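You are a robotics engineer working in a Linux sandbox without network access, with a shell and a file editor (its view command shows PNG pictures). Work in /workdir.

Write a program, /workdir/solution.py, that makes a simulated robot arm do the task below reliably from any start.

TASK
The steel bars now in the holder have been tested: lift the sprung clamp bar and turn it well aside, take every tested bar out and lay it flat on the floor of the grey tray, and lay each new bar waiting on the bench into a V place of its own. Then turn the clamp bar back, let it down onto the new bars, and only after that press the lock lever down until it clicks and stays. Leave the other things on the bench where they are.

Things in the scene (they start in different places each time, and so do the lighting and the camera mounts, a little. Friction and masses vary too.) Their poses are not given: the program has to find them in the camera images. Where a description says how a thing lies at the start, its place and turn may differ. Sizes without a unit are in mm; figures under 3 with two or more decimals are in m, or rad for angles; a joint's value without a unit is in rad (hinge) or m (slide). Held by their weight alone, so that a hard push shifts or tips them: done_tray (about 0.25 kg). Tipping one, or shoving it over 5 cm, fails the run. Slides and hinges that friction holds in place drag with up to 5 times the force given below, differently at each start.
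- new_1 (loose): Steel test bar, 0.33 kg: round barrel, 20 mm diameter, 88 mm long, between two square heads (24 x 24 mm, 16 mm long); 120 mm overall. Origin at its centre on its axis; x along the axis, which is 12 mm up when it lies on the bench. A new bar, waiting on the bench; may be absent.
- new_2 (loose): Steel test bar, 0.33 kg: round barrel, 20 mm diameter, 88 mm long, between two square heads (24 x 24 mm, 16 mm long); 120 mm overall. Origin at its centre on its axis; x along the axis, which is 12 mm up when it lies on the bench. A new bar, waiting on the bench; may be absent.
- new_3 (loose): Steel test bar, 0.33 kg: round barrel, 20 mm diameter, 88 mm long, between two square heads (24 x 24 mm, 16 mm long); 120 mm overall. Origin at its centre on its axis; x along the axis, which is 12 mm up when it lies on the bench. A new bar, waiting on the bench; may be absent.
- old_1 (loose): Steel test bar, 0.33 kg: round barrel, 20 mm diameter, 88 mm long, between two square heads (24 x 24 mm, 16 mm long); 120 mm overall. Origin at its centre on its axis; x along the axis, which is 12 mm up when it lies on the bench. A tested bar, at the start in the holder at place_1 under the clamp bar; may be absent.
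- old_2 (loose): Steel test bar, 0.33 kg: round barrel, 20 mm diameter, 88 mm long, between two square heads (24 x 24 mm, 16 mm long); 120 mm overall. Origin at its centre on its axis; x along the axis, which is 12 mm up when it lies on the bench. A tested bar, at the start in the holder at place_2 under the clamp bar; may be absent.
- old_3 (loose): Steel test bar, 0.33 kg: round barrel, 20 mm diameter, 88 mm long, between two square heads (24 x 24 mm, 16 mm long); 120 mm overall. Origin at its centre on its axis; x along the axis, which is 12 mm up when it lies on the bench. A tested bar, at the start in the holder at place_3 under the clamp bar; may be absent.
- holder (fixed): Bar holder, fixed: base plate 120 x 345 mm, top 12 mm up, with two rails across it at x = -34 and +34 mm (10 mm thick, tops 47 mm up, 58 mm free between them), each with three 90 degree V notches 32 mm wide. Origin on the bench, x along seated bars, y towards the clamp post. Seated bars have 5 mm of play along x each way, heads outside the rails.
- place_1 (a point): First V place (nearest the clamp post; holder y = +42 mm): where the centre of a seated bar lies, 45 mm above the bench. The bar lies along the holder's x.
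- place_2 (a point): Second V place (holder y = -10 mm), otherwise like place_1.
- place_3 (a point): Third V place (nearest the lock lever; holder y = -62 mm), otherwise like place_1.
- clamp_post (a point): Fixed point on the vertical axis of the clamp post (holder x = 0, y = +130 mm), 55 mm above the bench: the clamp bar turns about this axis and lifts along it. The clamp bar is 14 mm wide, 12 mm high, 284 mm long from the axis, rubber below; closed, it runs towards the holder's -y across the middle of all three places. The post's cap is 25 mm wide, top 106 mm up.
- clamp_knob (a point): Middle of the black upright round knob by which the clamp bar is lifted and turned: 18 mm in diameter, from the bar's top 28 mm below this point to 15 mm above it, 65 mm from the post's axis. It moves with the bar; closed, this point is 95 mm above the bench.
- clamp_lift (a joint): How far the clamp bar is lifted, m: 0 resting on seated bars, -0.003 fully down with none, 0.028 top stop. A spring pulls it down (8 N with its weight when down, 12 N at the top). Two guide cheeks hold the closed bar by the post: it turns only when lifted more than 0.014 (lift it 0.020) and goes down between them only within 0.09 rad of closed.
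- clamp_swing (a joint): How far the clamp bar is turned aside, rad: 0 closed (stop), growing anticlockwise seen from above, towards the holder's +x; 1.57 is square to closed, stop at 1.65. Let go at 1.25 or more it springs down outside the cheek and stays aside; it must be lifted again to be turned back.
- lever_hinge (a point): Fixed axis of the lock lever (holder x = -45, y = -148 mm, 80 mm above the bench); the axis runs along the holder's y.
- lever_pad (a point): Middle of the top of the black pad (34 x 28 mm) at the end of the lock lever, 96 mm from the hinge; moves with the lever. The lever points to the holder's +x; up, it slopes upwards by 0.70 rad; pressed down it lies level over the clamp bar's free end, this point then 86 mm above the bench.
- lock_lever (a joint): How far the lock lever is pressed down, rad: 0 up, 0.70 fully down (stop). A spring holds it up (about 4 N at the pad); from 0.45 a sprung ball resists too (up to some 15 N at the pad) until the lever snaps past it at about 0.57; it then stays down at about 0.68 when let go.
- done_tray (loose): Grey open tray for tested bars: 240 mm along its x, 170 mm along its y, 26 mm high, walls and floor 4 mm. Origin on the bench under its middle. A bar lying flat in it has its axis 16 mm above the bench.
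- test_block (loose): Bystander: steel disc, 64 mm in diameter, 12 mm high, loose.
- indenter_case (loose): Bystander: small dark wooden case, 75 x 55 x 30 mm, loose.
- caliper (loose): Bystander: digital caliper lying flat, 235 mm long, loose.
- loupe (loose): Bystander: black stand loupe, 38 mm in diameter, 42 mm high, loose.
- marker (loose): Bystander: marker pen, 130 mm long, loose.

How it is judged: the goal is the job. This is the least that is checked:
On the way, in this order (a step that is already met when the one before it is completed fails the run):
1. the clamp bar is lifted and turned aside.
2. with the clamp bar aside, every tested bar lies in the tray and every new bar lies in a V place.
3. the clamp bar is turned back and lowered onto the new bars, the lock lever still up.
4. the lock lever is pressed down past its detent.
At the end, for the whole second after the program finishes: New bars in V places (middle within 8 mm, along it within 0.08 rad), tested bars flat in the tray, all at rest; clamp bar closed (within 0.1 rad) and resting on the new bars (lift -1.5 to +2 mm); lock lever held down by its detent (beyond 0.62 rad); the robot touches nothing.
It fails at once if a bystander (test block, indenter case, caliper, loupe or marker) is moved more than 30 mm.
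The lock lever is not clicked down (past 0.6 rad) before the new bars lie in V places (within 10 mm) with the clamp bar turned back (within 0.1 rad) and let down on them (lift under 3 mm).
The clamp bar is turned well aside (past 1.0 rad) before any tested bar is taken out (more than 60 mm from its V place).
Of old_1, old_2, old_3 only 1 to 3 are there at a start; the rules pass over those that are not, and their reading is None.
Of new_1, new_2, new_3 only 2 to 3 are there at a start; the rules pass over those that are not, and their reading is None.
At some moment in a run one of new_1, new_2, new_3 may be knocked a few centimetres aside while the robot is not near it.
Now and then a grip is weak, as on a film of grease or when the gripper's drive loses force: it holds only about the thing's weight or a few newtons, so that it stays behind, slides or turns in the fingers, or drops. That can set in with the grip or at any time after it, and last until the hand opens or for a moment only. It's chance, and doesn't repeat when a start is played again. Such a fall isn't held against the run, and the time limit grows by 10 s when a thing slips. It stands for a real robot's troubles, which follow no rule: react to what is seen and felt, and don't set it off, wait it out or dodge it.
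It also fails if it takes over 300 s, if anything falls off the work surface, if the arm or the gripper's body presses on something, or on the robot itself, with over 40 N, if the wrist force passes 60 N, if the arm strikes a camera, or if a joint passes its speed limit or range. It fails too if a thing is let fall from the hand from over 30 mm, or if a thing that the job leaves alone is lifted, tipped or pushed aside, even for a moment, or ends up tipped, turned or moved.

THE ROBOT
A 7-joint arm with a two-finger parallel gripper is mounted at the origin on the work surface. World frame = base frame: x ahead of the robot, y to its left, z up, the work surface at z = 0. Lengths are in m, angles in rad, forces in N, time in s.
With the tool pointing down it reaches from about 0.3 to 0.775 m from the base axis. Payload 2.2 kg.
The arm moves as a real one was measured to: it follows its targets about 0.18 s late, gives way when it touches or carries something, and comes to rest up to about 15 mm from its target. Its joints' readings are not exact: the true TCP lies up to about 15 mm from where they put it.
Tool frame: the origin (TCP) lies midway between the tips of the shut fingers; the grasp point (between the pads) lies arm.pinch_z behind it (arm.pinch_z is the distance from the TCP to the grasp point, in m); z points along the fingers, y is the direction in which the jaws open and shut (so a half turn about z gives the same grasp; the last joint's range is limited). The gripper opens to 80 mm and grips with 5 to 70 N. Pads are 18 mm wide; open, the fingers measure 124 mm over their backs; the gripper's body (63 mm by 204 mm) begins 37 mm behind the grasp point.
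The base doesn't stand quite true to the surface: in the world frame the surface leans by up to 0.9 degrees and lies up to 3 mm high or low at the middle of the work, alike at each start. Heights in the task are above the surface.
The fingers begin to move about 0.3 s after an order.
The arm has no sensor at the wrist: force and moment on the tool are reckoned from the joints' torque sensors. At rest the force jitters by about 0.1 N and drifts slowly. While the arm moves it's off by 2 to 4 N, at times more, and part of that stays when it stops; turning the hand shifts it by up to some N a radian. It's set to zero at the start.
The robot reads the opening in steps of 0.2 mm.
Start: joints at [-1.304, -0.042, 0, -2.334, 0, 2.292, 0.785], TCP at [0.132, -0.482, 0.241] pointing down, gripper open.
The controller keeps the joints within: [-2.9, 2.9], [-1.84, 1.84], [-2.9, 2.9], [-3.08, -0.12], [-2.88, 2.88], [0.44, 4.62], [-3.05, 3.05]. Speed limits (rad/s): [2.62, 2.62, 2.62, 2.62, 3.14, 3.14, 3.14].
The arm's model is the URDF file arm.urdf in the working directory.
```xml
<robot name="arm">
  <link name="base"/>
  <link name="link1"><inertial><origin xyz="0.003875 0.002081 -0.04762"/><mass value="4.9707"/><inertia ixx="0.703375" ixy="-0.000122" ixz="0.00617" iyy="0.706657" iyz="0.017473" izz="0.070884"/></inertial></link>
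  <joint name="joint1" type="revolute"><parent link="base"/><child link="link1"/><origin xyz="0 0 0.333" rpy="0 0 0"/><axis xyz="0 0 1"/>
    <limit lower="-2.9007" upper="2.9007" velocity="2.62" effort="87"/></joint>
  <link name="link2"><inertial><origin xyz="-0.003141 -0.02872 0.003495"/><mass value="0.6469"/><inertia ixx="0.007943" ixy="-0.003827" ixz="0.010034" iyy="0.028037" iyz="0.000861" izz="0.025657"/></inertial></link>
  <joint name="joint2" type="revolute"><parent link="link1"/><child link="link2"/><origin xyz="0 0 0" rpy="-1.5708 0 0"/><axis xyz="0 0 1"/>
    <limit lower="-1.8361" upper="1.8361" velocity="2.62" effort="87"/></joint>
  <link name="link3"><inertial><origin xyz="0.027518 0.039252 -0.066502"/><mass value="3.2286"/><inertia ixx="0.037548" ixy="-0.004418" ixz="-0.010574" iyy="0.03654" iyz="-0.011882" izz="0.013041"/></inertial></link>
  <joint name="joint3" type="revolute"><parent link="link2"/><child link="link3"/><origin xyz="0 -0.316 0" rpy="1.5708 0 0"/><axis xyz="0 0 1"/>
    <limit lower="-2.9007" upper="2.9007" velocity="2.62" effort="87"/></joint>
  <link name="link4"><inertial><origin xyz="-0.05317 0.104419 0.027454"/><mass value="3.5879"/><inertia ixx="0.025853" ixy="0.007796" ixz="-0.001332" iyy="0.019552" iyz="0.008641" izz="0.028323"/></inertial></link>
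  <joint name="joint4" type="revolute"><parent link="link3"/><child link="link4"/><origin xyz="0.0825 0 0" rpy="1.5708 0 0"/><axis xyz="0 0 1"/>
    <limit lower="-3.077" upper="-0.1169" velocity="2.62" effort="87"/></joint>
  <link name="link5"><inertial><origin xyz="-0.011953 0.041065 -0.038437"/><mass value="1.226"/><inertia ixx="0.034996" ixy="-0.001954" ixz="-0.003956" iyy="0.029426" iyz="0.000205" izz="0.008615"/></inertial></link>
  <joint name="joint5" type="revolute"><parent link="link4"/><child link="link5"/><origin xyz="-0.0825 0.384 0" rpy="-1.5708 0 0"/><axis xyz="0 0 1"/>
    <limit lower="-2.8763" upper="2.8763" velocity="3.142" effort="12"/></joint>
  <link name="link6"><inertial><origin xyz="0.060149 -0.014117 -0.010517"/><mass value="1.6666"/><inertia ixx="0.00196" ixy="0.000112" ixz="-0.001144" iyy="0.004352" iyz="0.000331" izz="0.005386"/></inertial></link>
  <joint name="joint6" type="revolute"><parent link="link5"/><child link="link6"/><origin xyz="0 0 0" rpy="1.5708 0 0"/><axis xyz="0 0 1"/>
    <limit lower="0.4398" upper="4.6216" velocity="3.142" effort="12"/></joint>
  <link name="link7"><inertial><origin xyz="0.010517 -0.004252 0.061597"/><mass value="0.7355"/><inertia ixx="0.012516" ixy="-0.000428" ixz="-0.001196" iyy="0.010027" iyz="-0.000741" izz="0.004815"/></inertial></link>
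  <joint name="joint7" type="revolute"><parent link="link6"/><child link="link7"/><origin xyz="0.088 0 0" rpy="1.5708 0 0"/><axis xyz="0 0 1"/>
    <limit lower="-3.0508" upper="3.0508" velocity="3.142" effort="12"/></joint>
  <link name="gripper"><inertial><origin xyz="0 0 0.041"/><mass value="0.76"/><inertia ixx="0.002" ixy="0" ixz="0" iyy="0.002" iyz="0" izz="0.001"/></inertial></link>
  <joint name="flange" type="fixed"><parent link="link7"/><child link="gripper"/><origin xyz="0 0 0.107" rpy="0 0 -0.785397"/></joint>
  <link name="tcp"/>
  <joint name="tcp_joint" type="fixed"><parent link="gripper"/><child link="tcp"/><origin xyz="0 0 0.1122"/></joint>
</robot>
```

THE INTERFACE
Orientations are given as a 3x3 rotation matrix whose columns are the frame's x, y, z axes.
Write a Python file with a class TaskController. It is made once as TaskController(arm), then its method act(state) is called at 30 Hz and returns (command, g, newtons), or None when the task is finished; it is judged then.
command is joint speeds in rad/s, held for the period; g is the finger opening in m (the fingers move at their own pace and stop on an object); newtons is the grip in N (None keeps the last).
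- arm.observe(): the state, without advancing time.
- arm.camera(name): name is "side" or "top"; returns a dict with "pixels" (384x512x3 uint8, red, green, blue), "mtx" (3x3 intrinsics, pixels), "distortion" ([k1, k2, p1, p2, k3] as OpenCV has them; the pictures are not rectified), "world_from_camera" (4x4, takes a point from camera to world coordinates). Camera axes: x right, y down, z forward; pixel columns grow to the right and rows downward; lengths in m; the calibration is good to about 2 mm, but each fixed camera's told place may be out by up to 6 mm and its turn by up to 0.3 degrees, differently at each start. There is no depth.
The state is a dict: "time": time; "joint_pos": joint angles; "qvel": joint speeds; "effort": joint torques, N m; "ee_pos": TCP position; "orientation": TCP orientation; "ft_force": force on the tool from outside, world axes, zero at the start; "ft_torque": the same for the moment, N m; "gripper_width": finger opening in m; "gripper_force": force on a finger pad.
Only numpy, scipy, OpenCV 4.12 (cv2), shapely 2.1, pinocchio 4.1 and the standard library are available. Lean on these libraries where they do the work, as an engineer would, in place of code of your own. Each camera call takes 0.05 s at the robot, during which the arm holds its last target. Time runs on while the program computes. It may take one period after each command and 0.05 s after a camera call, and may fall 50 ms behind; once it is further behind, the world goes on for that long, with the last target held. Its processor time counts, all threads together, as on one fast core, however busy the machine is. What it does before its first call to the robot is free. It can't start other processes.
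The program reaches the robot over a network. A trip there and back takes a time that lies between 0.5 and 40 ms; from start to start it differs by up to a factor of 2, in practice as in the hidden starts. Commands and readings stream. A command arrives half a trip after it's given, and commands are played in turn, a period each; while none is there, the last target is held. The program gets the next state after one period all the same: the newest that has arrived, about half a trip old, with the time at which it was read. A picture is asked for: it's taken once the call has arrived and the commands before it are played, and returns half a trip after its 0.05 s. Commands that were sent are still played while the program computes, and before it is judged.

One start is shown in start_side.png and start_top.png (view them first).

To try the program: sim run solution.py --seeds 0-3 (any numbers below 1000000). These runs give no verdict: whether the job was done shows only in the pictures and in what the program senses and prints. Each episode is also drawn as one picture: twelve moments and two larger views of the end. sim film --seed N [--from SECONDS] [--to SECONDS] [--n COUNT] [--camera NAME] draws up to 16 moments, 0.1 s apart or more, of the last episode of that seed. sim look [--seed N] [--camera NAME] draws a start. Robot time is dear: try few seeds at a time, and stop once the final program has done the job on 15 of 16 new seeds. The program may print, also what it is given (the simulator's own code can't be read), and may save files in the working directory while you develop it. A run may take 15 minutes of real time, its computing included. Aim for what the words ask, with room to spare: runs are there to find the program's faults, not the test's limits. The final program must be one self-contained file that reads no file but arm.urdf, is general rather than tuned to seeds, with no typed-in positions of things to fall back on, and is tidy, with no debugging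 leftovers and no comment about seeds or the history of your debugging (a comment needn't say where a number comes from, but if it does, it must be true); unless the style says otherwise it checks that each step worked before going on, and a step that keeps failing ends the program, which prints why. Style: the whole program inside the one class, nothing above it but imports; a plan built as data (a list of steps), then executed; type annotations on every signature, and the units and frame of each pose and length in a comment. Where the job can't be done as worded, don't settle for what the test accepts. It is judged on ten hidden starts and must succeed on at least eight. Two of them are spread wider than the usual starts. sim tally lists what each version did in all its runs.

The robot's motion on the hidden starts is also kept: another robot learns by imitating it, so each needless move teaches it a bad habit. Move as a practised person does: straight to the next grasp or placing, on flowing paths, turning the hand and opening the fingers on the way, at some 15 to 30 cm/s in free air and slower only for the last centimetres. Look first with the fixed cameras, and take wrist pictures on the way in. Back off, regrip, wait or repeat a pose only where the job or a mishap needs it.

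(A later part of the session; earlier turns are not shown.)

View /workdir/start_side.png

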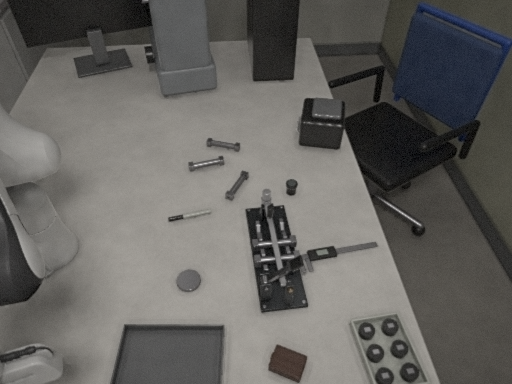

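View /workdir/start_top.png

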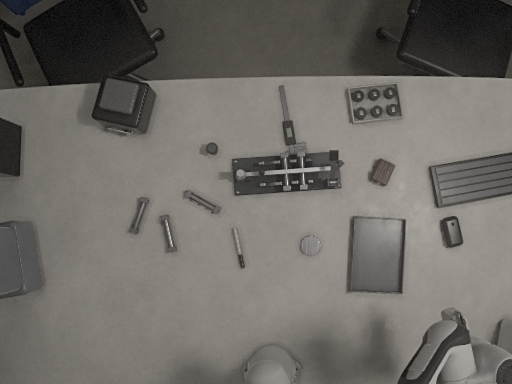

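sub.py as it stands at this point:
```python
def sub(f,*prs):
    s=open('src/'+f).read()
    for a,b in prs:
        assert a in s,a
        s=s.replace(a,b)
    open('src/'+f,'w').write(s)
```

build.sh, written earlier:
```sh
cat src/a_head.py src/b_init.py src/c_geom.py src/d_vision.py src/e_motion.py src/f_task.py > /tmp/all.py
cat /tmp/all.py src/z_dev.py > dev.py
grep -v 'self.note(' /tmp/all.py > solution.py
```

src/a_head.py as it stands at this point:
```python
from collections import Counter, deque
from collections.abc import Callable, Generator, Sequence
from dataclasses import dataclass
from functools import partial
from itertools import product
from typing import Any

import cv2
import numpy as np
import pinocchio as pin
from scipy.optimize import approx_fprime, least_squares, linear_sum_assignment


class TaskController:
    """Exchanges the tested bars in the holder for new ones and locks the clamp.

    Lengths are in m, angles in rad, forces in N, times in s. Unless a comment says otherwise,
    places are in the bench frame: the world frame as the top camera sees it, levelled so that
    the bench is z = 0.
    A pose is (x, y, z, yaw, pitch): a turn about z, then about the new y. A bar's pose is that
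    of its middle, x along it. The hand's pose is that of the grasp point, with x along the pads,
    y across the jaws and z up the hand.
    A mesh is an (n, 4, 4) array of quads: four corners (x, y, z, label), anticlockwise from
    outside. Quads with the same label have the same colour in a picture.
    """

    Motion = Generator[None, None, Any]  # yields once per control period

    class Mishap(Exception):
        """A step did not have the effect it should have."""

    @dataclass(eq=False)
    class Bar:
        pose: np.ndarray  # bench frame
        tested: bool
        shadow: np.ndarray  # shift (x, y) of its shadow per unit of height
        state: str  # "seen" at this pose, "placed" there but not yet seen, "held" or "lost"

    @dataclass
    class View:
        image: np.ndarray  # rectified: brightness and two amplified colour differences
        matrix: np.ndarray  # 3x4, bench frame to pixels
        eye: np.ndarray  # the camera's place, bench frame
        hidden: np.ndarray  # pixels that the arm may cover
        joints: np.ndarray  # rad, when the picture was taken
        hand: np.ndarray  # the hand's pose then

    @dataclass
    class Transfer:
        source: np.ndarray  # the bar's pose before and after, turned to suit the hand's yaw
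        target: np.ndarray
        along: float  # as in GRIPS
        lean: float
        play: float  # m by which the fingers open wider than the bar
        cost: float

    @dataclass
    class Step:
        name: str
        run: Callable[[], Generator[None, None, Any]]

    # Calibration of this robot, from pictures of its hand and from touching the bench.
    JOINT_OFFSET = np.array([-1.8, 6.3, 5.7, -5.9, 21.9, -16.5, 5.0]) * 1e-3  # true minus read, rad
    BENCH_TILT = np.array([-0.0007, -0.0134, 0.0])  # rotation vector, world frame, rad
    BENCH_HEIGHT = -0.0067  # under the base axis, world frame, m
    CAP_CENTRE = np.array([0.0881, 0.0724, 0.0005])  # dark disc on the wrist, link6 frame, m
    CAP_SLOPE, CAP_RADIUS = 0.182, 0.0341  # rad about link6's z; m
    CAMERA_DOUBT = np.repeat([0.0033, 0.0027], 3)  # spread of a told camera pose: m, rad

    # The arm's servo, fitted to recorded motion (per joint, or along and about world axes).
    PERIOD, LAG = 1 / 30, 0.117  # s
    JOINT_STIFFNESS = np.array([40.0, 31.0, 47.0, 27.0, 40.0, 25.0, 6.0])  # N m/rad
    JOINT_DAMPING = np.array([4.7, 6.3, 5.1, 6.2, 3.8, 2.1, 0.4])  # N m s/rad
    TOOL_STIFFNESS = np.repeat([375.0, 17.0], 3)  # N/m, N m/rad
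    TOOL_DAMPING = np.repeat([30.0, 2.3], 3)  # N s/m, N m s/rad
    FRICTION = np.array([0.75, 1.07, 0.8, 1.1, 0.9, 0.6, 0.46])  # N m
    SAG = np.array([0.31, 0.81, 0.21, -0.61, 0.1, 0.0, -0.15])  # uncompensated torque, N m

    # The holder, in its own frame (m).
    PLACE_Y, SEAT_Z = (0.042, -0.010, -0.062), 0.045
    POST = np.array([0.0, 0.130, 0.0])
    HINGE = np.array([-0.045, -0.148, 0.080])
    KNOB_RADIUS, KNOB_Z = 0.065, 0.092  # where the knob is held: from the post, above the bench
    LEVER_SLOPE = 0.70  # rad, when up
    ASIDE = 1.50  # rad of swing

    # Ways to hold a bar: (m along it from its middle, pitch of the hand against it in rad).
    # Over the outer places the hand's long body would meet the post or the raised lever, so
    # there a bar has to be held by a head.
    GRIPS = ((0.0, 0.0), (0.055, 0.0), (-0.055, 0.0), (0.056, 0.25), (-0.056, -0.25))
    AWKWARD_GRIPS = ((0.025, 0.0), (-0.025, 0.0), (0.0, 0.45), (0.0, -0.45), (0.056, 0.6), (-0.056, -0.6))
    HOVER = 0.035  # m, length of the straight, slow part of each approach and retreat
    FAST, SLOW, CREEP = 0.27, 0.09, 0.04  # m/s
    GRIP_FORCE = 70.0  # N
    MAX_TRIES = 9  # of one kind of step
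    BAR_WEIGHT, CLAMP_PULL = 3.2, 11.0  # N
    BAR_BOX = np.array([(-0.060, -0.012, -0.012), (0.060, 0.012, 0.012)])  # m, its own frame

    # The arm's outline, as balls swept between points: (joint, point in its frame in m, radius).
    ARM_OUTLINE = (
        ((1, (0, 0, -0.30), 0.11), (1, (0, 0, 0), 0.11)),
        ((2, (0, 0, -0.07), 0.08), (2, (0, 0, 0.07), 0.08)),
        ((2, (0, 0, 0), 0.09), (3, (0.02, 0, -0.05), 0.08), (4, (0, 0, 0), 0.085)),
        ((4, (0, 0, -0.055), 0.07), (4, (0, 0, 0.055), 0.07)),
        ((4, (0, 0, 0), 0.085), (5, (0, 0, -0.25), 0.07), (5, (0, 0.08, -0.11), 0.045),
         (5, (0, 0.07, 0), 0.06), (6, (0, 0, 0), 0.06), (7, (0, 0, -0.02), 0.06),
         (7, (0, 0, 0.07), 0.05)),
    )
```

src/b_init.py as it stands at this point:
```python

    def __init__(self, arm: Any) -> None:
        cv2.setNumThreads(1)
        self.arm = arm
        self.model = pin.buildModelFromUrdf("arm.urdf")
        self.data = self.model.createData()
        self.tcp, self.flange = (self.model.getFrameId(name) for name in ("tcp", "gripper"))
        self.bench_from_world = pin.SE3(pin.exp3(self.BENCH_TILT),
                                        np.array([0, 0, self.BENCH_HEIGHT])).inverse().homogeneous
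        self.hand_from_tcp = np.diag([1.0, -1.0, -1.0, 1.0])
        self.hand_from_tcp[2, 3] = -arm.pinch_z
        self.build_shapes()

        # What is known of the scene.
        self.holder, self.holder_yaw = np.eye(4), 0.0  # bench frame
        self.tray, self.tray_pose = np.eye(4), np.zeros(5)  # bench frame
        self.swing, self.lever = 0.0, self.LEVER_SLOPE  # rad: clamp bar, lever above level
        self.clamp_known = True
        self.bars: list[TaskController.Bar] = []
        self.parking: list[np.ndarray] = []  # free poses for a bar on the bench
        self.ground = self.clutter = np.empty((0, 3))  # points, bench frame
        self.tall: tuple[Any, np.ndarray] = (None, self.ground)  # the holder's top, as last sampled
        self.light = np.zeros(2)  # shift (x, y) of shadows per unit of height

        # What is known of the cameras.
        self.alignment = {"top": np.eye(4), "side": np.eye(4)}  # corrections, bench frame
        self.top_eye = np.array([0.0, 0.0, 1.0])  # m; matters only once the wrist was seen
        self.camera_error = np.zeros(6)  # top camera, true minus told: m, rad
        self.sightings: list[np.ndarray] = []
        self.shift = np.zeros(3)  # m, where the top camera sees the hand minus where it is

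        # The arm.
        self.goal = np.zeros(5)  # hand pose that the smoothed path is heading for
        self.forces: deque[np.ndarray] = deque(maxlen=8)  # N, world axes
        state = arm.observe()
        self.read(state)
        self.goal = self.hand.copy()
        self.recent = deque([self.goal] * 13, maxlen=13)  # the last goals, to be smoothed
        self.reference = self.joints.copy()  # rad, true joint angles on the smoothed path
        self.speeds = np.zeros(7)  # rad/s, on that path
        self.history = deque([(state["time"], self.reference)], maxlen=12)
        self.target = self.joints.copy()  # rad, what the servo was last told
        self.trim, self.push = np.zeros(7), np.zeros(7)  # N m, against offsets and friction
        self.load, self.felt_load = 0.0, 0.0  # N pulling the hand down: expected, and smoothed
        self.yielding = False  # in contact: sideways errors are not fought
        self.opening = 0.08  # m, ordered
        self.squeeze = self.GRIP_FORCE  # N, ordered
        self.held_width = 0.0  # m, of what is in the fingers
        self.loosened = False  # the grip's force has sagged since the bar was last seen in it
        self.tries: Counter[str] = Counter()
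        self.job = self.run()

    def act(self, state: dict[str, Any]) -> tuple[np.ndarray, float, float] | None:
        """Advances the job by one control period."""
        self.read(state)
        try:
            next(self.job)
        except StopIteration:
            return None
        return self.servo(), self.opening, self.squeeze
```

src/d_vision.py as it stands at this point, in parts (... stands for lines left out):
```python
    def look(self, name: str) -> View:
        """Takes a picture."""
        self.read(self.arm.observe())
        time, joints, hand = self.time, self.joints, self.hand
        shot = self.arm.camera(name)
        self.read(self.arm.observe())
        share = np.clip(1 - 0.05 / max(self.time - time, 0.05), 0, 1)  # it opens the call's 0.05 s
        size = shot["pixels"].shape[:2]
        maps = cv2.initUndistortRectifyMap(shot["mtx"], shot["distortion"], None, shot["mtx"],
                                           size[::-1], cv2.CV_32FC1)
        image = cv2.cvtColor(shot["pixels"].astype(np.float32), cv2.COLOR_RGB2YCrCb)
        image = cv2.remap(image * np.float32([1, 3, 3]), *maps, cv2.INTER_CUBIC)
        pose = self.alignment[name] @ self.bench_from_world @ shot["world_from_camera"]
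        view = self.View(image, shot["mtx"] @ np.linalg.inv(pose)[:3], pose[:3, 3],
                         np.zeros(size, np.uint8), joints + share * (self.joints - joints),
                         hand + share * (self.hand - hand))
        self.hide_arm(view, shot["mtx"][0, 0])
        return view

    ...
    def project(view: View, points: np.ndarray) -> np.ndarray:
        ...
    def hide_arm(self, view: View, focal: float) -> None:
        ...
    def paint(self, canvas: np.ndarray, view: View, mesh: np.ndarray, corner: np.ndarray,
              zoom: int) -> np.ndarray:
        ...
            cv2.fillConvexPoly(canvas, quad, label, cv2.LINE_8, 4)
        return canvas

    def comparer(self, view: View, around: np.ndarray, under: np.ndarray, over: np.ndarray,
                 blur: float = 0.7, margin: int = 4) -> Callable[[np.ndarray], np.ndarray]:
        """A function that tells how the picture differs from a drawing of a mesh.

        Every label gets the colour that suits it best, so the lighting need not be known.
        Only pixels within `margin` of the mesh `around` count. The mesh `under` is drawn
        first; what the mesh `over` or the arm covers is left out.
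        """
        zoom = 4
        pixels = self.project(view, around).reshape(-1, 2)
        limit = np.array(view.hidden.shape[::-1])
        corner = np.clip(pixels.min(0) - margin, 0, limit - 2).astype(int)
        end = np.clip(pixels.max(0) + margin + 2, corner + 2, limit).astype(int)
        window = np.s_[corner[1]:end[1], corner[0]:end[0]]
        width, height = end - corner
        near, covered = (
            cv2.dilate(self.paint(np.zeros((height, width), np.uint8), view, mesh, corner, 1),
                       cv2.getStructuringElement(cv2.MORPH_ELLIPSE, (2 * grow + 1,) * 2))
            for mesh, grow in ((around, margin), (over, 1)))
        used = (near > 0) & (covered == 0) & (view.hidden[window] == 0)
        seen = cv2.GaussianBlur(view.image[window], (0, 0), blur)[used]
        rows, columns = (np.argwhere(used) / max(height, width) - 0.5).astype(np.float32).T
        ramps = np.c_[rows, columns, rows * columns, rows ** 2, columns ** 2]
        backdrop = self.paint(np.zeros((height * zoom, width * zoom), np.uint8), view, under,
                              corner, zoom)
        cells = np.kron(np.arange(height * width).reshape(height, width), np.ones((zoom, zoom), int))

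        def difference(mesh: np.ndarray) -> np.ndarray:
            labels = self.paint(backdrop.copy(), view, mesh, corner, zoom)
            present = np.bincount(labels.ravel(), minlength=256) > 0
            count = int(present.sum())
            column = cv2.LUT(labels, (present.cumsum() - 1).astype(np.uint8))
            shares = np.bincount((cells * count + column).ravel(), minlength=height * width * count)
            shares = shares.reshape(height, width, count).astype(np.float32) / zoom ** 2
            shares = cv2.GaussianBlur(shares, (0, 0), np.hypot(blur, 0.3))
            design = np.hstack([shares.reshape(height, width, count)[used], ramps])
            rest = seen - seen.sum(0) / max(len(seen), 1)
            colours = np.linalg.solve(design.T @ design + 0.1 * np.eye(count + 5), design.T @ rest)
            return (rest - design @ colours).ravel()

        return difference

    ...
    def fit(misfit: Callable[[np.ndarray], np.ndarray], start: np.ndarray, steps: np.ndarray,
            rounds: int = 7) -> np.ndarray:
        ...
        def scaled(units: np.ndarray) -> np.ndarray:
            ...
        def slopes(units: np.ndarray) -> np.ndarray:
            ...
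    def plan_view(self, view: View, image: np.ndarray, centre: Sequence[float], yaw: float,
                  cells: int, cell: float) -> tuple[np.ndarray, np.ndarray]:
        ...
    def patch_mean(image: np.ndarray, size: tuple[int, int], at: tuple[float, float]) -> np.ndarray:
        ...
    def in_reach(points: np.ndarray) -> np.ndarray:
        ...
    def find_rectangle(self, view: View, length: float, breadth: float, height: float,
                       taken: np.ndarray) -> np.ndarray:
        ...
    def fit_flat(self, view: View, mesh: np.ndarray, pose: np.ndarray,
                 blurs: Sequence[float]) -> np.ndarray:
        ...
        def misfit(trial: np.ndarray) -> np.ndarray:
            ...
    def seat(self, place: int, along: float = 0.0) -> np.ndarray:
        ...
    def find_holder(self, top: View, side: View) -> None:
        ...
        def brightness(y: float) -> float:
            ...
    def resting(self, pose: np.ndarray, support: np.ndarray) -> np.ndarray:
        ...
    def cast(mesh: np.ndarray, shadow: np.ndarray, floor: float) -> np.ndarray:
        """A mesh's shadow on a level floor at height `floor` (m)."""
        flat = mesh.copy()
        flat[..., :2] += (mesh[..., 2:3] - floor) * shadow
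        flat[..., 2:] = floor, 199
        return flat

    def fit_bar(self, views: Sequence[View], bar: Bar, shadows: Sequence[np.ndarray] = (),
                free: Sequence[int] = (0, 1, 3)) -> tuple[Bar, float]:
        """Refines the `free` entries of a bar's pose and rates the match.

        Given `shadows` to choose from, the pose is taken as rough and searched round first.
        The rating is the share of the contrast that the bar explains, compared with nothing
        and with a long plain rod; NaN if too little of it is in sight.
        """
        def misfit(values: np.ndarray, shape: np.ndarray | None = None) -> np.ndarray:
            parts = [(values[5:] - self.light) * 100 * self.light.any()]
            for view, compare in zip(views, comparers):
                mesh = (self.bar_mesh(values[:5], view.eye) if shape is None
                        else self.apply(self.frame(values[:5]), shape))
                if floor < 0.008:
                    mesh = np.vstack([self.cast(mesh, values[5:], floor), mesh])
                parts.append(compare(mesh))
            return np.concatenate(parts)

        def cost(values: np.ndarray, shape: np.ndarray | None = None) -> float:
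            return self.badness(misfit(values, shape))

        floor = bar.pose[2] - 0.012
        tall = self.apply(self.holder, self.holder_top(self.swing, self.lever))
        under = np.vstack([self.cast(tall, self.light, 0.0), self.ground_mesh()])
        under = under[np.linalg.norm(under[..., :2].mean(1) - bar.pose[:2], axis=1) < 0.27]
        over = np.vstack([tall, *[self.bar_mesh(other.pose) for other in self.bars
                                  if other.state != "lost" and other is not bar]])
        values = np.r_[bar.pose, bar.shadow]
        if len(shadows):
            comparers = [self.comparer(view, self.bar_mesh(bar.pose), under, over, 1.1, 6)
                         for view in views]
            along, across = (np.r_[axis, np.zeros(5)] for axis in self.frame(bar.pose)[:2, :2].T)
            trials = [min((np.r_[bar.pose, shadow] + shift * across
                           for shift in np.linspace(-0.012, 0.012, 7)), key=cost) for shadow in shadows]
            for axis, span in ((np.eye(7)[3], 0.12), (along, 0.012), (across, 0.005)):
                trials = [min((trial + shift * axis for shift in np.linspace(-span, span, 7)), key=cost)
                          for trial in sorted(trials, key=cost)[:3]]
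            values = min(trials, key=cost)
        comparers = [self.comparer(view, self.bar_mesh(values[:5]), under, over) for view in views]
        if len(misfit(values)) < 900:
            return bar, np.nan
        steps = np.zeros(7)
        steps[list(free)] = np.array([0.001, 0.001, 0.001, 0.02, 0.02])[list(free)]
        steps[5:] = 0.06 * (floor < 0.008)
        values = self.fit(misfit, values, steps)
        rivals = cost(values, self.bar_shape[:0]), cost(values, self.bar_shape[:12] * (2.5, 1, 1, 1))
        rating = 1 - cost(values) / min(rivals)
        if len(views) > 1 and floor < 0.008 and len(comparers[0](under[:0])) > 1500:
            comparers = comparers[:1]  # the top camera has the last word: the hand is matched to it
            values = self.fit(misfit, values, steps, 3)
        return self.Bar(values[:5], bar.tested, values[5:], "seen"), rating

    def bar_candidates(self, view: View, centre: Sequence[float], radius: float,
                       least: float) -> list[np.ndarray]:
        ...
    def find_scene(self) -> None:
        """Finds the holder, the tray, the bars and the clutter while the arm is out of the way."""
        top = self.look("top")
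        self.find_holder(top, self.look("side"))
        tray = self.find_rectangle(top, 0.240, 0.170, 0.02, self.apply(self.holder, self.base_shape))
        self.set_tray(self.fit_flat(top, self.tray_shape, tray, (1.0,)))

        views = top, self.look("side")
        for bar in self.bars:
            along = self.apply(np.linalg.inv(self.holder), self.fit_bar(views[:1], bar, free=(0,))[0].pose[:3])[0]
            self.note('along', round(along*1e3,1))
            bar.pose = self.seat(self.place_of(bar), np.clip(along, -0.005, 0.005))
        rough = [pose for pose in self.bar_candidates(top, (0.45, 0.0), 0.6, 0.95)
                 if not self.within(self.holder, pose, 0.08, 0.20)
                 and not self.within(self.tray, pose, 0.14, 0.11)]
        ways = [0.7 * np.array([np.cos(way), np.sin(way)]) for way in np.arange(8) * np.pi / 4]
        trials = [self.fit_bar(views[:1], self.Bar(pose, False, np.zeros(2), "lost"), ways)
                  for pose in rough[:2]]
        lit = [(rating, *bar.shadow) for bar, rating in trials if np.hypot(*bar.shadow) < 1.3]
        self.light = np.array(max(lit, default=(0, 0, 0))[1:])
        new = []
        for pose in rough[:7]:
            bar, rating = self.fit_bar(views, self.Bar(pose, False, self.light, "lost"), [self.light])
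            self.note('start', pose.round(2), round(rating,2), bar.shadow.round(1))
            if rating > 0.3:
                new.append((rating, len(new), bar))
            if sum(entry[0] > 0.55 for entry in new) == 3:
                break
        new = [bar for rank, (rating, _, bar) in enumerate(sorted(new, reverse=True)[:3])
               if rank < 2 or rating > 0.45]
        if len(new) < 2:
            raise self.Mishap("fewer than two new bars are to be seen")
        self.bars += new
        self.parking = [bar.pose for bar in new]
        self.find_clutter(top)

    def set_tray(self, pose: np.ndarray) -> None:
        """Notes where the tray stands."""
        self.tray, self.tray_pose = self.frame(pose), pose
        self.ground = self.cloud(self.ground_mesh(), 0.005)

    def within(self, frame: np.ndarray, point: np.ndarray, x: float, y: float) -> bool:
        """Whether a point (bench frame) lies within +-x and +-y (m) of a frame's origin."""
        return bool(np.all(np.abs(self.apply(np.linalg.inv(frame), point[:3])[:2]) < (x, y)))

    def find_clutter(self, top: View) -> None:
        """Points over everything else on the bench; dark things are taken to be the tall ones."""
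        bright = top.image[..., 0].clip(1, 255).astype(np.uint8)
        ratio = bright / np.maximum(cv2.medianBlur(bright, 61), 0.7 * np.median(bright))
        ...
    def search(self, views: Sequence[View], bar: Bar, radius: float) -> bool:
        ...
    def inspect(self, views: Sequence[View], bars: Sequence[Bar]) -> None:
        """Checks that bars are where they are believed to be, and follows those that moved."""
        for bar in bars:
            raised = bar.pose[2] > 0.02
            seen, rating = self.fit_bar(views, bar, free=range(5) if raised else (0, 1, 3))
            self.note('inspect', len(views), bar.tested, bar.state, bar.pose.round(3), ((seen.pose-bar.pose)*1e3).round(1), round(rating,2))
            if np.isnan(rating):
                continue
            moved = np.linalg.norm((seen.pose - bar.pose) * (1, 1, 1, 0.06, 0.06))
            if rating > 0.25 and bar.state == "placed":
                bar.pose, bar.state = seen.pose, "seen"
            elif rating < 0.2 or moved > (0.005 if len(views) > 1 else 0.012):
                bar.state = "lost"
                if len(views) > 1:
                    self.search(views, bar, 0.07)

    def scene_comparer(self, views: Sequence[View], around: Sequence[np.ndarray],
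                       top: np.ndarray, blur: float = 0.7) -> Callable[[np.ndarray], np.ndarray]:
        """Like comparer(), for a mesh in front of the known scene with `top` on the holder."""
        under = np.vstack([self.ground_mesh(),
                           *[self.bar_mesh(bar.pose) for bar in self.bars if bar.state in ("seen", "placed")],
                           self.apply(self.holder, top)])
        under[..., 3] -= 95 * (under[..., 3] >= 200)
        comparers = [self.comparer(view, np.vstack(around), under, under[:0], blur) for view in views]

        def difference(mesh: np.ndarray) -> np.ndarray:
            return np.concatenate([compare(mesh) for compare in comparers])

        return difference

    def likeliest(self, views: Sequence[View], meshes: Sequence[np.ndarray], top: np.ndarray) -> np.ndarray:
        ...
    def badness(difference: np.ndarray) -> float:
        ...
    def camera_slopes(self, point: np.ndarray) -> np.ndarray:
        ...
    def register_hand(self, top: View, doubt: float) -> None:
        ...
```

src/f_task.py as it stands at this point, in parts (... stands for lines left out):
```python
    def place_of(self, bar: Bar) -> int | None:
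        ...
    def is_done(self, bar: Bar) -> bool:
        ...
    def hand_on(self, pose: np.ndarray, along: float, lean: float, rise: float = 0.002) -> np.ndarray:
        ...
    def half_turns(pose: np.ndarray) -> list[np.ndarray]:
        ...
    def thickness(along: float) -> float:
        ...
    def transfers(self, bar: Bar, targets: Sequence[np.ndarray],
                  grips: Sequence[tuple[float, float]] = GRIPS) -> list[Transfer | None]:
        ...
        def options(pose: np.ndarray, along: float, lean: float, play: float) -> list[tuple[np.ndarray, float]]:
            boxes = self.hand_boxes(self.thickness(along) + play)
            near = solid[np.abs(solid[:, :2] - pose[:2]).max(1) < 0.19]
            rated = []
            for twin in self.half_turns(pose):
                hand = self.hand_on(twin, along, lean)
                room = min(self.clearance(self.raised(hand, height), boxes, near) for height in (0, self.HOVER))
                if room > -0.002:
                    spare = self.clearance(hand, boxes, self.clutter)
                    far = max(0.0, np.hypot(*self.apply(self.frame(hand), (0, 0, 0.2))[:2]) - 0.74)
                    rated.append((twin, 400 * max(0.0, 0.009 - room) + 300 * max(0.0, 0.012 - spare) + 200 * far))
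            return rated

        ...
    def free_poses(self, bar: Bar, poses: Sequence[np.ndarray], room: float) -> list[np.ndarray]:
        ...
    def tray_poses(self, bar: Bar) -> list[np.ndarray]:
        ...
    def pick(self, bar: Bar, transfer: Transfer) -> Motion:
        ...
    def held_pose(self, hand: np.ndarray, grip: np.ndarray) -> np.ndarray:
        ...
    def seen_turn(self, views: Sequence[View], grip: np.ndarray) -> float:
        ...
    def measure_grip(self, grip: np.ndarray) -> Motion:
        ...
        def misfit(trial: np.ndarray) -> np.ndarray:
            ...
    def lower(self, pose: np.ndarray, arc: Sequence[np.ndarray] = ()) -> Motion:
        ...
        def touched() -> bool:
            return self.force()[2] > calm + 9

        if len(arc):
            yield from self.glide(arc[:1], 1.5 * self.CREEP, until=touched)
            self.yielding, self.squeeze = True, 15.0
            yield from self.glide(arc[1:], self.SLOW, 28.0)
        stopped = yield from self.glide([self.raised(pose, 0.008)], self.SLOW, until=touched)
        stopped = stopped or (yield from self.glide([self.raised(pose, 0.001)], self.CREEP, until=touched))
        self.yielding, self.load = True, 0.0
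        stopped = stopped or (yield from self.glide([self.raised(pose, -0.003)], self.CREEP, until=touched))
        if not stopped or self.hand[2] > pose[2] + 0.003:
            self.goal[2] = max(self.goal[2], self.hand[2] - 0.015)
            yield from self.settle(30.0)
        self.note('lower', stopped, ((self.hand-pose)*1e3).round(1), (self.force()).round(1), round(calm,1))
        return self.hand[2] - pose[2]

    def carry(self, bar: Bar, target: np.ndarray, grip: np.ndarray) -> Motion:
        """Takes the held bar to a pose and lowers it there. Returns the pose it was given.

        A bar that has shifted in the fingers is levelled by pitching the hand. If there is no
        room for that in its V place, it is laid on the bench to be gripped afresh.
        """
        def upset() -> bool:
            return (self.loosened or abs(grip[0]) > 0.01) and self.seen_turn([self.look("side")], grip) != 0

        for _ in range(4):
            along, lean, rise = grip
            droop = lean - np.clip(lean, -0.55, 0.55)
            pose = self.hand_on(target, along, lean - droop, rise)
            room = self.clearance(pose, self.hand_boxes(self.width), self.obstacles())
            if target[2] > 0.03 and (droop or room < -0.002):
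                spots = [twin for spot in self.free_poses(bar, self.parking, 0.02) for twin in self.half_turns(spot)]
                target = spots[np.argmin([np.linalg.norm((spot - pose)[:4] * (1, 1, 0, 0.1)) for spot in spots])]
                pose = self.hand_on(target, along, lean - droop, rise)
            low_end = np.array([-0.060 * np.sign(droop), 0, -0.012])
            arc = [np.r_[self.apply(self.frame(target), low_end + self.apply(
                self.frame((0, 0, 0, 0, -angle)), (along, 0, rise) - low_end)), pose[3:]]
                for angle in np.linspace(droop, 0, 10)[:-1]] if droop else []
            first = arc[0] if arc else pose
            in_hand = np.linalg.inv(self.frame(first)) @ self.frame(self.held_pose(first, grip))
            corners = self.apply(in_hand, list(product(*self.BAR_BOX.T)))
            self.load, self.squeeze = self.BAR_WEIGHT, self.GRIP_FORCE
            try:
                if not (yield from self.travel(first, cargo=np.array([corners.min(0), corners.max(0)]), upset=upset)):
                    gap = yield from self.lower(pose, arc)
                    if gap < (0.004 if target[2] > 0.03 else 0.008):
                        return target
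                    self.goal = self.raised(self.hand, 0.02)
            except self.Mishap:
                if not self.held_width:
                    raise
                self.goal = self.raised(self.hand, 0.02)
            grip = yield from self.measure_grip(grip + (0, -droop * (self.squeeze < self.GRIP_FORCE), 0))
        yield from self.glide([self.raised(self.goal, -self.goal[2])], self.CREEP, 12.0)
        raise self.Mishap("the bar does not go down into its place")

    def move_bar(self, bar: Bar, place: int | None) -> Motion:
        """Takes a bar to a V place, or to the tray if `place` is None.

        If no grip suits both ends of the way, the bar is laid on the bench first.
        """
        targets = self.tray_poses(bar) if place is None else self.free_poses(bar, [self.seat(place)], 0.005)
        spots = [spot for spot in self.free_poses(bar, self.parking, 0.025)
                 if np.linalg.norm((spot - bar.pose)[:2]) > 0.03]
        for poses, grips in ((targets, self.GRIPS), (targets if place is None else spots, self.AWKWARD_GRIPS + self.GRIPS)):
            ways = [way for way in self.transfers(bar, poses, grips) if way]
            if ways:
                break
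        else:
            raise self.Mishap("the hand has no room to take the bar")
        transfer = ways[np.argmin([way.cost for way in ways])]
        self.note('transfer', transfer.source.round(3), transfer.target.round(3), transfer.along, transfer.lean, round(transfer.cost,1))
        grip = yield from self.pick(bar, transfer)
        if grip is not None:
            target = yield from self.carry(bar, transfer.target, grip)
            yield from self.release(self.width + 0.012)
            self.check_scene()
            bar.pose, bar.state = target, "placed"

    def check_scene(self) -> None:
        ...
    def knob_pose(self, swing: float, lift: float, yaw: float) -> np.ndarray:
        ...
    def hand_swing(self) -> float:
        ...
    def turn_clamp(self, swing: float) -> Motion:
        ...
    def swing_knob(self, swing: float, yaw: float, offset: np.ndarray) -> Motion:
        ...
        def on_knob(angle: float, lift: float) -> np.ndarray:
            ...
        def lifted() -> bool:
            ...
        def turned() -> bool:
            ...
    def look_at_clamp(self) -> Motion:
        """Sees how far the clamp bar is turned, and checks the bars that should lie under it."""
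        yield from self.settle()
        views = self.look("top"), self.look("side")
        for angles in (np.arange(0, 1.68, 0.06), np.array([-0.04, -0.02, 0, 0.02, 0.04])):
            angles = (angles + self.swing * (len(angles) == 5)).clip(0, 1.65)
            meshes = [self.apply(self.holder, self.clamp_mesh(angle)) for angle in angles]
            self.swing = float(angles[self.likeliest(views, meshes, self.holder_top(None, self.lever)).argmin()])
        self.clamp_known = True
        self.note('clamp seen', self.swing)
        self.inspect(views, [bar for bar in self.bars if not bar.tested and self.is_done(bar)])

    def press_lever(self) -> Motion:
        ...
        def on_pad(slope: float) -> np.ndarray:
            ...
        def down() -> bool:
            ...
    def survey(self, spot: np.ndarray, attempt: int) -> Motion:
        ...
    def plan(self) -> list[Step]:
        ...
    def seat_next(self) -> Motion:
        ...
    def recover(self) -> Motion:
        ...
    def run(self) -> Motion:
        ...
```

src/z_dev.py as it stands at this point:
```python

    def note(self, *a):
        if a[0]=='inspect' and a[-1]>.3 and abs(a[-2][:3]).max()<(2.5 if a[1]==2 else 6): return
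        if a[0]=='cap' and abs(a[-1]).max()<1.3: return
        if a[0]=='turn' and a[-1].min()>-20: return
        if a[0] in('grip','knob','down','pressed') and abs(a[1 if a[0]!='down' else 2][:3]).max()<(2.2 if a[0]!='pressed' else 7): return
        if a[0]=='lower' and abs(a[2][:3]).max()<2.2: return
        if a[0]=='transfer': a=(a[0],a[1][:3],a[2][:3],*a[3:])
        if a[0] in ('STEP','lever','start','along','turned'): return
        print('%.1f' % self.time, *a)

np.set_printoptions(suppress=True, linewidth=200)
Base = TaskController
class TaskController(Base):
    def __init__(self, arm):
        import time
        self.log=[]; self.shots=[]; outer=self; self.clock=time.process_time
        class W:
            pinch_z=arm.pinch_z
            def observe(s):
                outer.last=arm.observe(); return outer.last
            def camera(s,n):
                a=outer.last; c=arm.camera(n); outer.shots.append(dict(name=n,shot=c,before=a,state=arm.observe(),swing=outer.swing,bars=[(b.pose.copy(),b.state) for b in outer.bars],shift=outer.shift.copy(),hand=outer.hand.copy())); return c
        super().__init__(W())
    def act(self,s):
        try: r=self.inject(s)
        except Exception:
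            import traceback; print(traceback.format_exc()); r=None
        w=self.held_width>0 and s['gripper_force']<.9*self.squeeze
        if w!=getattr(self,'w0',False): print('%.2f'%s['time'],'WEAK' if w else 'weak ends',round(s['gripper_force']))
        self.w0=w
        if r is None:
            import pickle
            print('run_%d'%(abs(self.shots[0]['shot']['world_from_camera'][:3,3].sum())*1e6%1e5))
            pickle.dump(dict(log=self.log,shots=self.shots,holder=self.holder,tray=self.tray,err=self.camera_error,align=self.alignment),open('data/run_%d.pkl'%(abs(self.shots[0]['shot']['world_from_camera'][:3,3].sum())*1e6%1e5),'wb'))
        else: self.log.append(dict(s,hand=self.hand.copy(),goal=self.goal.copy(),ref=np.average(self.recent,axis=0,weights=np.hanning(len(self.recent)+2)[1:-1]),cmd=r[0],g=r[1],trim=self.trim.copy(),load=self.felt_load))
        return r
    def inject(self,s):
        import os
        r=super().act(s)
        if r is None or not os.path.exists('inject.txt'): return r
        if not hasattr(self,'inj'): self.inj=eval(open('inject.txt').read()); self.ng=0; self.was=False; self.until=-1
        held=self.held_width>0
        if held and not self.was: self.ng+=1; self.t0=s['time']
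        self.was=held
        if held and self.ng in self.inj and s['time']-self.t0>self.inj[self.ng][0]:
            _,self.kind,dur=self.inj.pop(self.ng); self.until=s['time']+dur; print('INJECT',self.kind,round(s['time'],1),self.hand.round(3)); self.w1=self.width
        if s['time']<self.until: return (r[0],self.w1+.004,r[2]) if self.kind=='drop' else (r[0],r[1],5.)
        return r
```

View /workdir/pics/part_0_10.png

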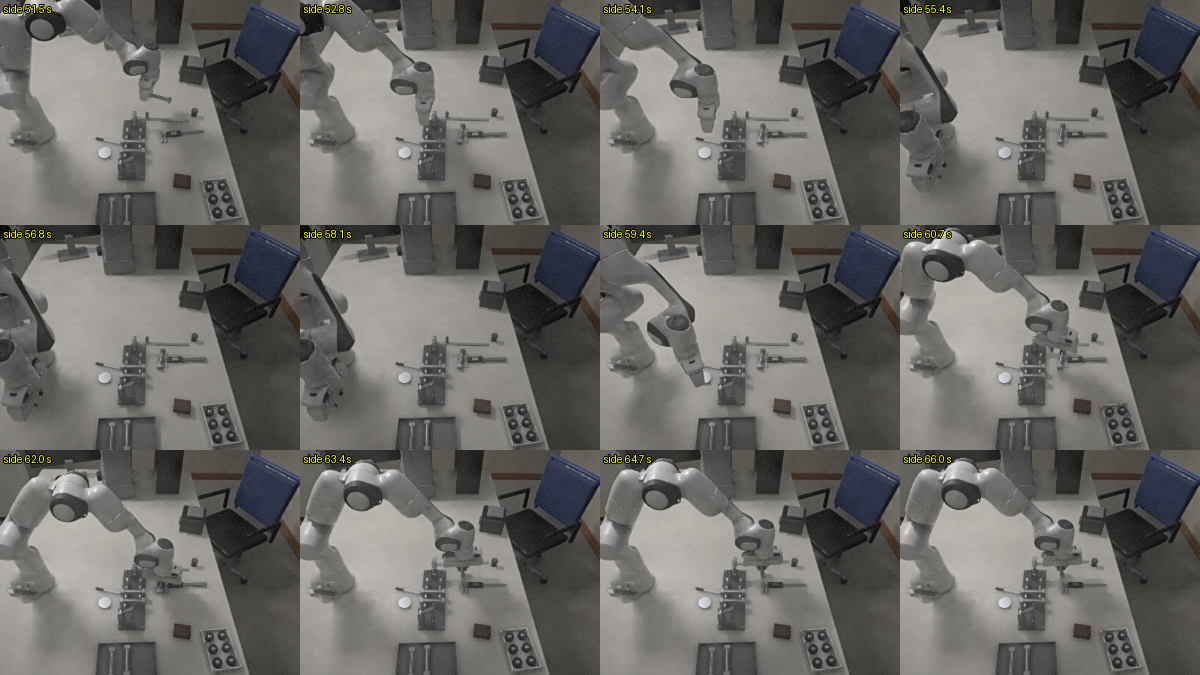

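```bash
cd /workdir; python - <<'E'
from sub import sub
sub('a_head.py',("        image: np.ndarray  # rect","        name: str\n        image: np.ndarray  # rect"),
("    AWKWARD_GRIPS = ((0.025, 0.0), (-0.025, 0.0), (0.0, 0.45), (0.0, -0.45), (0.056, 0.6), (-0.056, -0.6))",
 "    AWKWARD_GRIPS = ((0.058, 0.15), (-0.058, -0.15), (0.025, 0.0), (-0.025, 0.0),\n                     (0.0, 0.45), (0.0, -0.45), (0.056, 0.5), (-0.056, -0.5))"))
sub('b_init.py',("        self.top_eye =","        self.stills: dict[str, np.ndarray] = {}  # brightness of what never moves, per camera\n        self.top_eye ="))
sub('d_vision.py',("self.View(image,","self.View(name, image,"),
('''        backdrop = self.paint(''','''        still = cv2.GaussianBlur(self.stills.get(view.name, np.zeros_like(view.hidden, np.float32))[window],
                                 (0, 0), blur)[used]
        backdrop = self.paint('''),
('''            design = np.hstack([shares.reshape(height, width, count)[used], ramps])
''','''            shares = shares.reshape(height, width, count)[used]
            design = np.c_[shares, ramps, still * shares[:, :present[:200].sum()].sum(1)]
'''),("count + 5","count + 6"),
('''        Every label gets the colour that suits it best, so the lighting need not be known.
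''','''        Every label gets the colour that suits it best, so the lighting need not be known, and
        the start's picture shows through wherever no bar (label 200 and up) is drawn.
'''),
('''        tall = self.apply(self.holder, self.holder_top(self.swing, self.lever))
        under = np.vstack([self.cast(tall, self.light, 0.0), self.ground_mesh()])
        under = under[np.linalg.norm(under[..., :2].mean(1) - bar.pose[:2], axis=1) < 0.27]
        over = np.vstack([tall, *[self.bar_mesh(other.pose) for other in self.bars
                                  if other.state != "lost" and other is not bar]])
''','''        over = self.apply(self.holder, self.holder_top(self.swing, self.lever))
        under = self.backdrop(over, bar)
        under = under[np.linalg.norm(under[..., :2].mean(1) - bar.pose[:2], axis=1) < 0.27]
'''),
('''    def fit_bar(''','''    def backdrop(self, top: np.ndarray, without: Bar | None = None) -> np.ndarray:
        """The known scene with its shadows; `top` is what stands on the holder, bench frame."""
        bars = np.vstack([top[:0], *[self.bar_mesh(bar.pose) for bar in self.bars
                                     if bar is not without and bar.state in ("seen", "placed")]])
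        bars[..., 3] -= 95
        return np.vstack([self.cast(np.vstack([top, bars]), self.light, 0.0), self.ground_mesh(), bars, top])

    def fit_bar('''),
('''        under = np.vstack([self.ground_mesh(),
                           *[self.bar_mesh(bar.pose) for bar in self.bars if bar.state in ("seen", "placed")],
                           self.apply(self.holder, top)])
        under[..., 3] -= 95 * (under[..., 3] >= 200)
''','''        under = self.backdrop(self.apply(self.holder, top))
'''),
('''        self.find_clutter(top)
''','''        self.find_clutter(top)
        self.stills = {view.name: self.still(view) for view in views}

    def still(self, view: View) -> np.ndarray:
        """Brightness (1 is the bench's) of the start's picture, with the bars and the holder wiped out."""
        bars = np.vstack([self.bar_mesh(bar.pose) for bar in self.bars if not bar.tested])
        holder = np.vstack([self.apply(self.holder, np.vstack([self.base_shape, self.holder_top(0.0, self.lever)])),
                            *[self.bar_mesh(bar.pose) for bar in self.bars if bar.tested]])
        on_bars, on_holder = (self.paint(np.zeros_like(view.hidden), view, mesh, np.zeros(2), 1)
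                              for mesh in (np.vstack([self.cast(bars, self.light, 0.0), bars]), holder))
        bright = view.image[..., 0].clip(0, 255).astype(np.uint8)
        bright = cv2.inpaint(bright, cv2.dilate(on_bars, np.ones((7, 7))), 3, cv2.INPAINT_TELEA)
        bright[on_holder > 0] = np.median(bright[on_holder == 6])
        return (bright / np.median(bright)).astype(np.float32)
'''),
('''            raised = bar.pose[2] > 0.02
            seen, rating = self.fit_bar(views, bar, free=range(5) if raised else (0, 1, 3))
''','''            seated = self.place_of(bar) is not None
            seen, rating = self.fit_bar(views, bar, free=(0, 2, 4) if seated else (0, 1, 3))
'''),
('''            if rating > 0.25 and bar.state == "placed":''','''            if rating > 0.2 and (bar.state == "placed" or (self.is_done(bar) and self.is_done(seen))):'''),
("on_holder == 6","on_holder == 5"))
sub('f_task.py',('''                if room > -0.002:
                    spare = self.clearance(hand, boxes, self.clutter)
                    far = max(0.0, np.hypot(*self.apply(self.frame(hand), (0, 0, 0.2))[:2]) - 0.74)
                    rated.append((twin, 400 * max(0.0, 0.009 - room) + 300 * max(0.0, 0.012 - spare) + 200 * far))''',
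'''                wrist = np.hypot(*self.apply(self.frame(hand), (0, 0, 0.2))[:2])
                if room > -0.002 and 0.25 < wrist < 0.792:
                    spare = self.clearance(hand, boxes, self.clutter)
                    lacks = np.clip([0.009 - room, 0.012 - spare, wrist - 0.75], 0, None)
                    rated.append((twin, float(lacks @ (400, 300, 150))))'''),
("((targets, self.GRIPS), (targets if place is None else spots, self.AWKWARD_GRIPS + self.GRIPS))","((targets, self.GRIPS), (targets, self.AWKWARD_GRIPS),\n                             (spots, self.GRIPS + self.AWKWARD_GRIPS))"),
('''            yield from self.settle(30.0)
''','''            yield from self.settle(30.0)
        if self.hand[2] > pose[2] + 0.004:
            self.squeeze = 15.0  # so that a bar that touches with one end can swing level
            self.goal[2] = self.hand[2] - 0.012
            for _ in range(2):
                yield from self.settle(30.0)
'''),
('''            in_hand = np.linalg.inv(self.frame(first)) @ self.frame(self.held_pose(first, grip))
            corners = self.apply(in_hand, list(product(*self.BAR_BOX.T)))
''','''            corners = self.apply(self.frame(self.held_pose(np.zeros(5), grip)), list(product(*self.BAR_BOX.T)))
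            cargo = np.array([corners.min(0), corners.max(0)])
'''),
('''                if not (yield from self.travel(first, cargo=np.array([corners.min(0), corners.max(0)]), upset=upset)):''',
'''                yield from self.leave_overhang(cargo)
                if not (yield from self.travel(arc[0] if arc else pose, cargo=cargo, upset=upset)):'''),
("            first = arc[0] if arc else pose\n",""),
('''    def carry(''','''    def leave_overhang(self, cargo: np.ndarray) -> Motion:
        """Draws a held bar (a box, hand frame) out from under the clamp bar or the lever, if it is."""
        def is_open(pose: np.ndarray) -> bool:
            return all(self.clearance(self.raised(pose, height), cargo[None], overhangs) > 0.002
                       for height in (0.02, 0.04, 0.06))

        points = self.obstacles()
        overhangs = points[points[:, 2] > self.goal[2] + 0.02]
        if is_open(self.goal):
            return
        boxes = np.vstack([self.hand_boxes(self.width), [cargo]])
        start = self.raised(self.goal, 0.016)
        for distance, way in product((0.03, 0.06, 0.09, 0.12), np.arange(12) * np.pi / 6):
            path = np.linspace(start, start + distance * np.array([np.cos(way), np.sin(way), 0, 0, 0]), 5)
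            if is_open(path[-1]) and all(self.clearance(pose, boxes, points) > 0.002 for pose in path[1:]):
                self.note('overhang', distance, way)
                yield from self.glide(path, self.SLOW)
                return

    def carry('''),
('''        self.inspect(views, [bar for bar in self.bars if not bar.tested and self.is_done(bar)])''','''        if self.swing < 0.08:
            self.inspect(views, [bar for bar in self.bars if not bar.tested and self.is_done(bar)])'''))
sub('z_dev.py',("        if a[0]=='transfer'","        if a[0]=='search' and not a[-1]>.2: return\n        if a[0]=='transfer'"))
E
sh build.sh;  sim run dev.py --seeds 10 | cut -c1-170; echo "{1:(.3,'drop',.3),3:(.7,'weak',.5),4:(1.3,'weak',2.),6:(1.5,'drop',.15),8:(.8,'weak',.9)}" > inject.txt; sim run dev.py --seeds 12 | cut -c1-170
```

```text
seed 10: ran (74.58 s, 4.5 s of it while the program computed)
  peaks (forces smoothed over 0.04 s; joint_speed as a share of its limit): {'wrist_N': 25.01, 'joint_speed': 0.68}
  printed:
    INJECT drop 6.3 [ 0.504 -0.01   0.113 -1.243  0.001]
    6.60 WEAK 2
    6.83 weak ends 70
    8.0 down 1.495 [  2.5  -0.4  17.3  -5.3 -10.6] [-5.4 -3.6 13.2]
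    8.2 transfer [ 0.482 -0.036  0.045] [ 0.462 -0.398  0.016] -0.055 0.0 4.4
    14.2 cap [ 0.461 -0.343  0.302] [ 1.3 -1.2] [ 1.1 -1.3]
    14.3 transfer [ 0.478 -0.14   0.045] [ 0.4   -0.399  0.016] 0.056 0.25 5.2
    INJECT drop 18.7 [ 0.547 -0.164  0.167 -0.128  0.245]
    19.02 WEAK 0
    19.2 turn 1 [0.056 0.25  0.002] [   0.  -80. -110. -149. -155. -106.  -97.  -97.  -98. -105.]
    At 19.4 s, trying to lay a tested bar in the tray: it slipped out of the fingers.
    19.35 weak ends 0
    23.0 inspect 2 False seen [0.672 0.246 0.012 2.539 0.   ] [21.9 -9.   0.   6.6  0. ] 0.32
    23.0 search [0.716 0.236 0.012 2.618 0.   ] [0.716 0.239 0.012 2.539 0.   ] 0.81
    23.0 search [ 0.496 -0.392  0.012  1.571  0.   ] [ 0.495 -0.397  0.016  1.498  0.   ] 0.56
    23.0 transfer [0.484 0.268 0.012] [ 0.479 -0.088  0.045] 0.0 0.0 0.5
    26.1 inspect 2 False seen [0.454 0.389 0.012 0.134 0.   ] [0. 0. 0. 0. 0.] nan
    29.6 transfer [0.454 0.389 0.012] [ 0.478 -0.14   0.045] 0.056 0.25 3.8
    INJECT weak 34.1 [0.514 0.391 0.068 0.133 0.249]
    34.10 WEAK 5
    34.70 weak ends 70
    34.9 turn 1 [0.055 0.249 0.001] [   0.    2.    1.    1.   -1.   -4.  -13.  -27.  -69. -302.]
    35.8 turn 2 [0.055 0.249 0.001] [   0.    0.    1.    1.   -3.   -7.  -13.  -21.  -58. -319.]
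    35.8 measured [0.053 1.857 0.002]
    40.0 transfer [0.716 0.239 0.012] [ 0.481 -0.036  0.045] -0.055 0.0 3.6
    42.2 inspect 2 False placed [ 0.484  0.268  0.012 -0.445 -0.   ] [ -4.2   6.5   0.  -21.3   0. ] 0.79
    45.9 transfer [0.479 0.275 0.012] [ 0.478 -0.14   0.045] 0.056 0.25 4.2
    49.22 WEAK 52
    49.48 weak ends 70
    INJECT drop 50.5 [ 0.558  0.076  0.174 -0.289  0.246]
    50.88 WEAK 0
    At 51.2 s, trying to seat a new bar: it slipped out of the fingers.
    51.21 weak ends 0
    55.1 inspect 2 True seen [ 0.495 -0.397  0.016  1.498  0.   ] [-2.5 -1.3  0.  33.5  0. ] 0.47
    55.1 inspect 2 False seen [ 0.482 -0.036  0.046 -0.032  0.002] [ 2.6  0.  -3.7  0.  25.2] 0.35
    55.1 search [0.545 0.004 0.012 0.785 0.   ] [0.548 0.007 0.041 0.709 0.47 ] 0.46
    55.1 transfer [0.548 0.007 0.041] [ 0.478 -0.14   0.045] -0.056 -0.5 10.5
    66.0 inspect 2 False placed [ 0.478 -0.14   0.045  3.11  -0.   ] [-2.6  0.   1.5  0.  -7.9] 0.52
    Done: the new bars are clamped and locked, the tested ones lie in the tray.
    run_43324
seed 10 drawn, picture: /workdir/pics/film_50_10.png
1 run
seed 12: ran (44.87 s, 3.82 s of it while the program computed)
  peaks (forces smoothed over 0.04 s; joint_speed as a share of its limit): {'wrist_N': 11.1, 'joint_speed': 0.8}
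  printed:
    5.2 cap [0.621 0.065 0.41 ] [ 0.4 -2.6] [ 0.4 -2.6]
    INJECT drop 6.7 [ 0.62   0.067  0.094 -1.707  0.001]
    7.04 WEAK 2
    At 7.5 s, trying to turn the clamp bar aside: it slipped out of the fingers.
    7.51 weak ends 0
    8.7 clamp seen 0.019999999999999997
    14.2 transfer [0.616 0.043 0.045] [ 0.375 -0.391  0.016] -0.055 0.0 4.6
    INJECT weak 17.4 [ 0.557  0.039  0.118 -0.161  0.003]
    17.40 WEAK 5
    17.90 weak ends 67
    18.1 turn 1 [-0.054 -0.     0.003] [   0.   70.  -97. -309. -466. -481. -661. -732. -545. -451.]
    18.6 turn 2 [-0.054 -0.     0.003] [   0. -114. -212. -306. -323. -371. -341. -148.  -39.  -27.]
    18.6 measured [-0.041 -0.641  0.013]
    21.4 lower False [  1.    1.1  -2.2 304.3  23. ] [-0.9  0.9  0.2] -3.0
    21.8 inspect 2 False seen [0.45  0.448 0.012 0.884 0.   ] [10.2  1.7  0.  15.1  0. ] 0.08
    21.8 search [0.519 0.456 0.012 1.309 0.   ] [0.521 0.454 0.012 0.875 0.   ] 0.74
    21.8 transfer [ 0.612 -0.009  0.045] [ 0.313 -0.398  0.016] 0.0 0.0 1.7
    25.4 inspect 2 True placed [ 0.375 -0.391  0.016 -1.472 -0.   ] [  7.1  -2.8   0.  104.    0. ] 0.11
    25.4 search [ 0.4   -0.403  0.012  2.094  0.   ] [ 0.404 -0.397  0.016  2.122  0.   ] 0.75
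    INJECT weak 27.0 [ 0.519 -0.127  0.182 -0.539  0.005]
    27.07 WEAK 5
    29.10 weak ends 70
    29.7 cap [ 0.313 -0.402  0.303] [ 0.4 -5.8] [ 0.4 -2. ]
    29.7 transfer [ 0.601 -0.06   0.045] [0.45  0.448 0.012] 0.056 0.25 6.1
    33.7 inspect 2 True placed [ 0.313 -0.398  0.016 -1.472 -0.   ] [0.3 2.7 0.  2.4 0. ] 0.84
    At 38.2 s, trying to lay a tested bar in the tray: the hand has no room to take the bar.
    At 39.2 s, trying to lay a tested bar in the tray: the hand has no room to take the bar.
    At 40.1 s, trying to lay a tested bar in the tray: the hand has no room to take the bar.
    At 41.0 s, trying to lay a tested bar in the tray: the hand has no room to take the bar.
    At 41.8 s, trying to lay a tested bar in the tray: the hand has no room to take the bar.
    At 42.7 s, trying to lay a tested bar in the tray: the hand has no room to take the bar.
    Stopped: cannot lay a tested bar in the tray: the hand has no room to take the bar.
    run_25293
seed 12 drawn, picture: /workdir/pics/film_51_12.png
1 run
```

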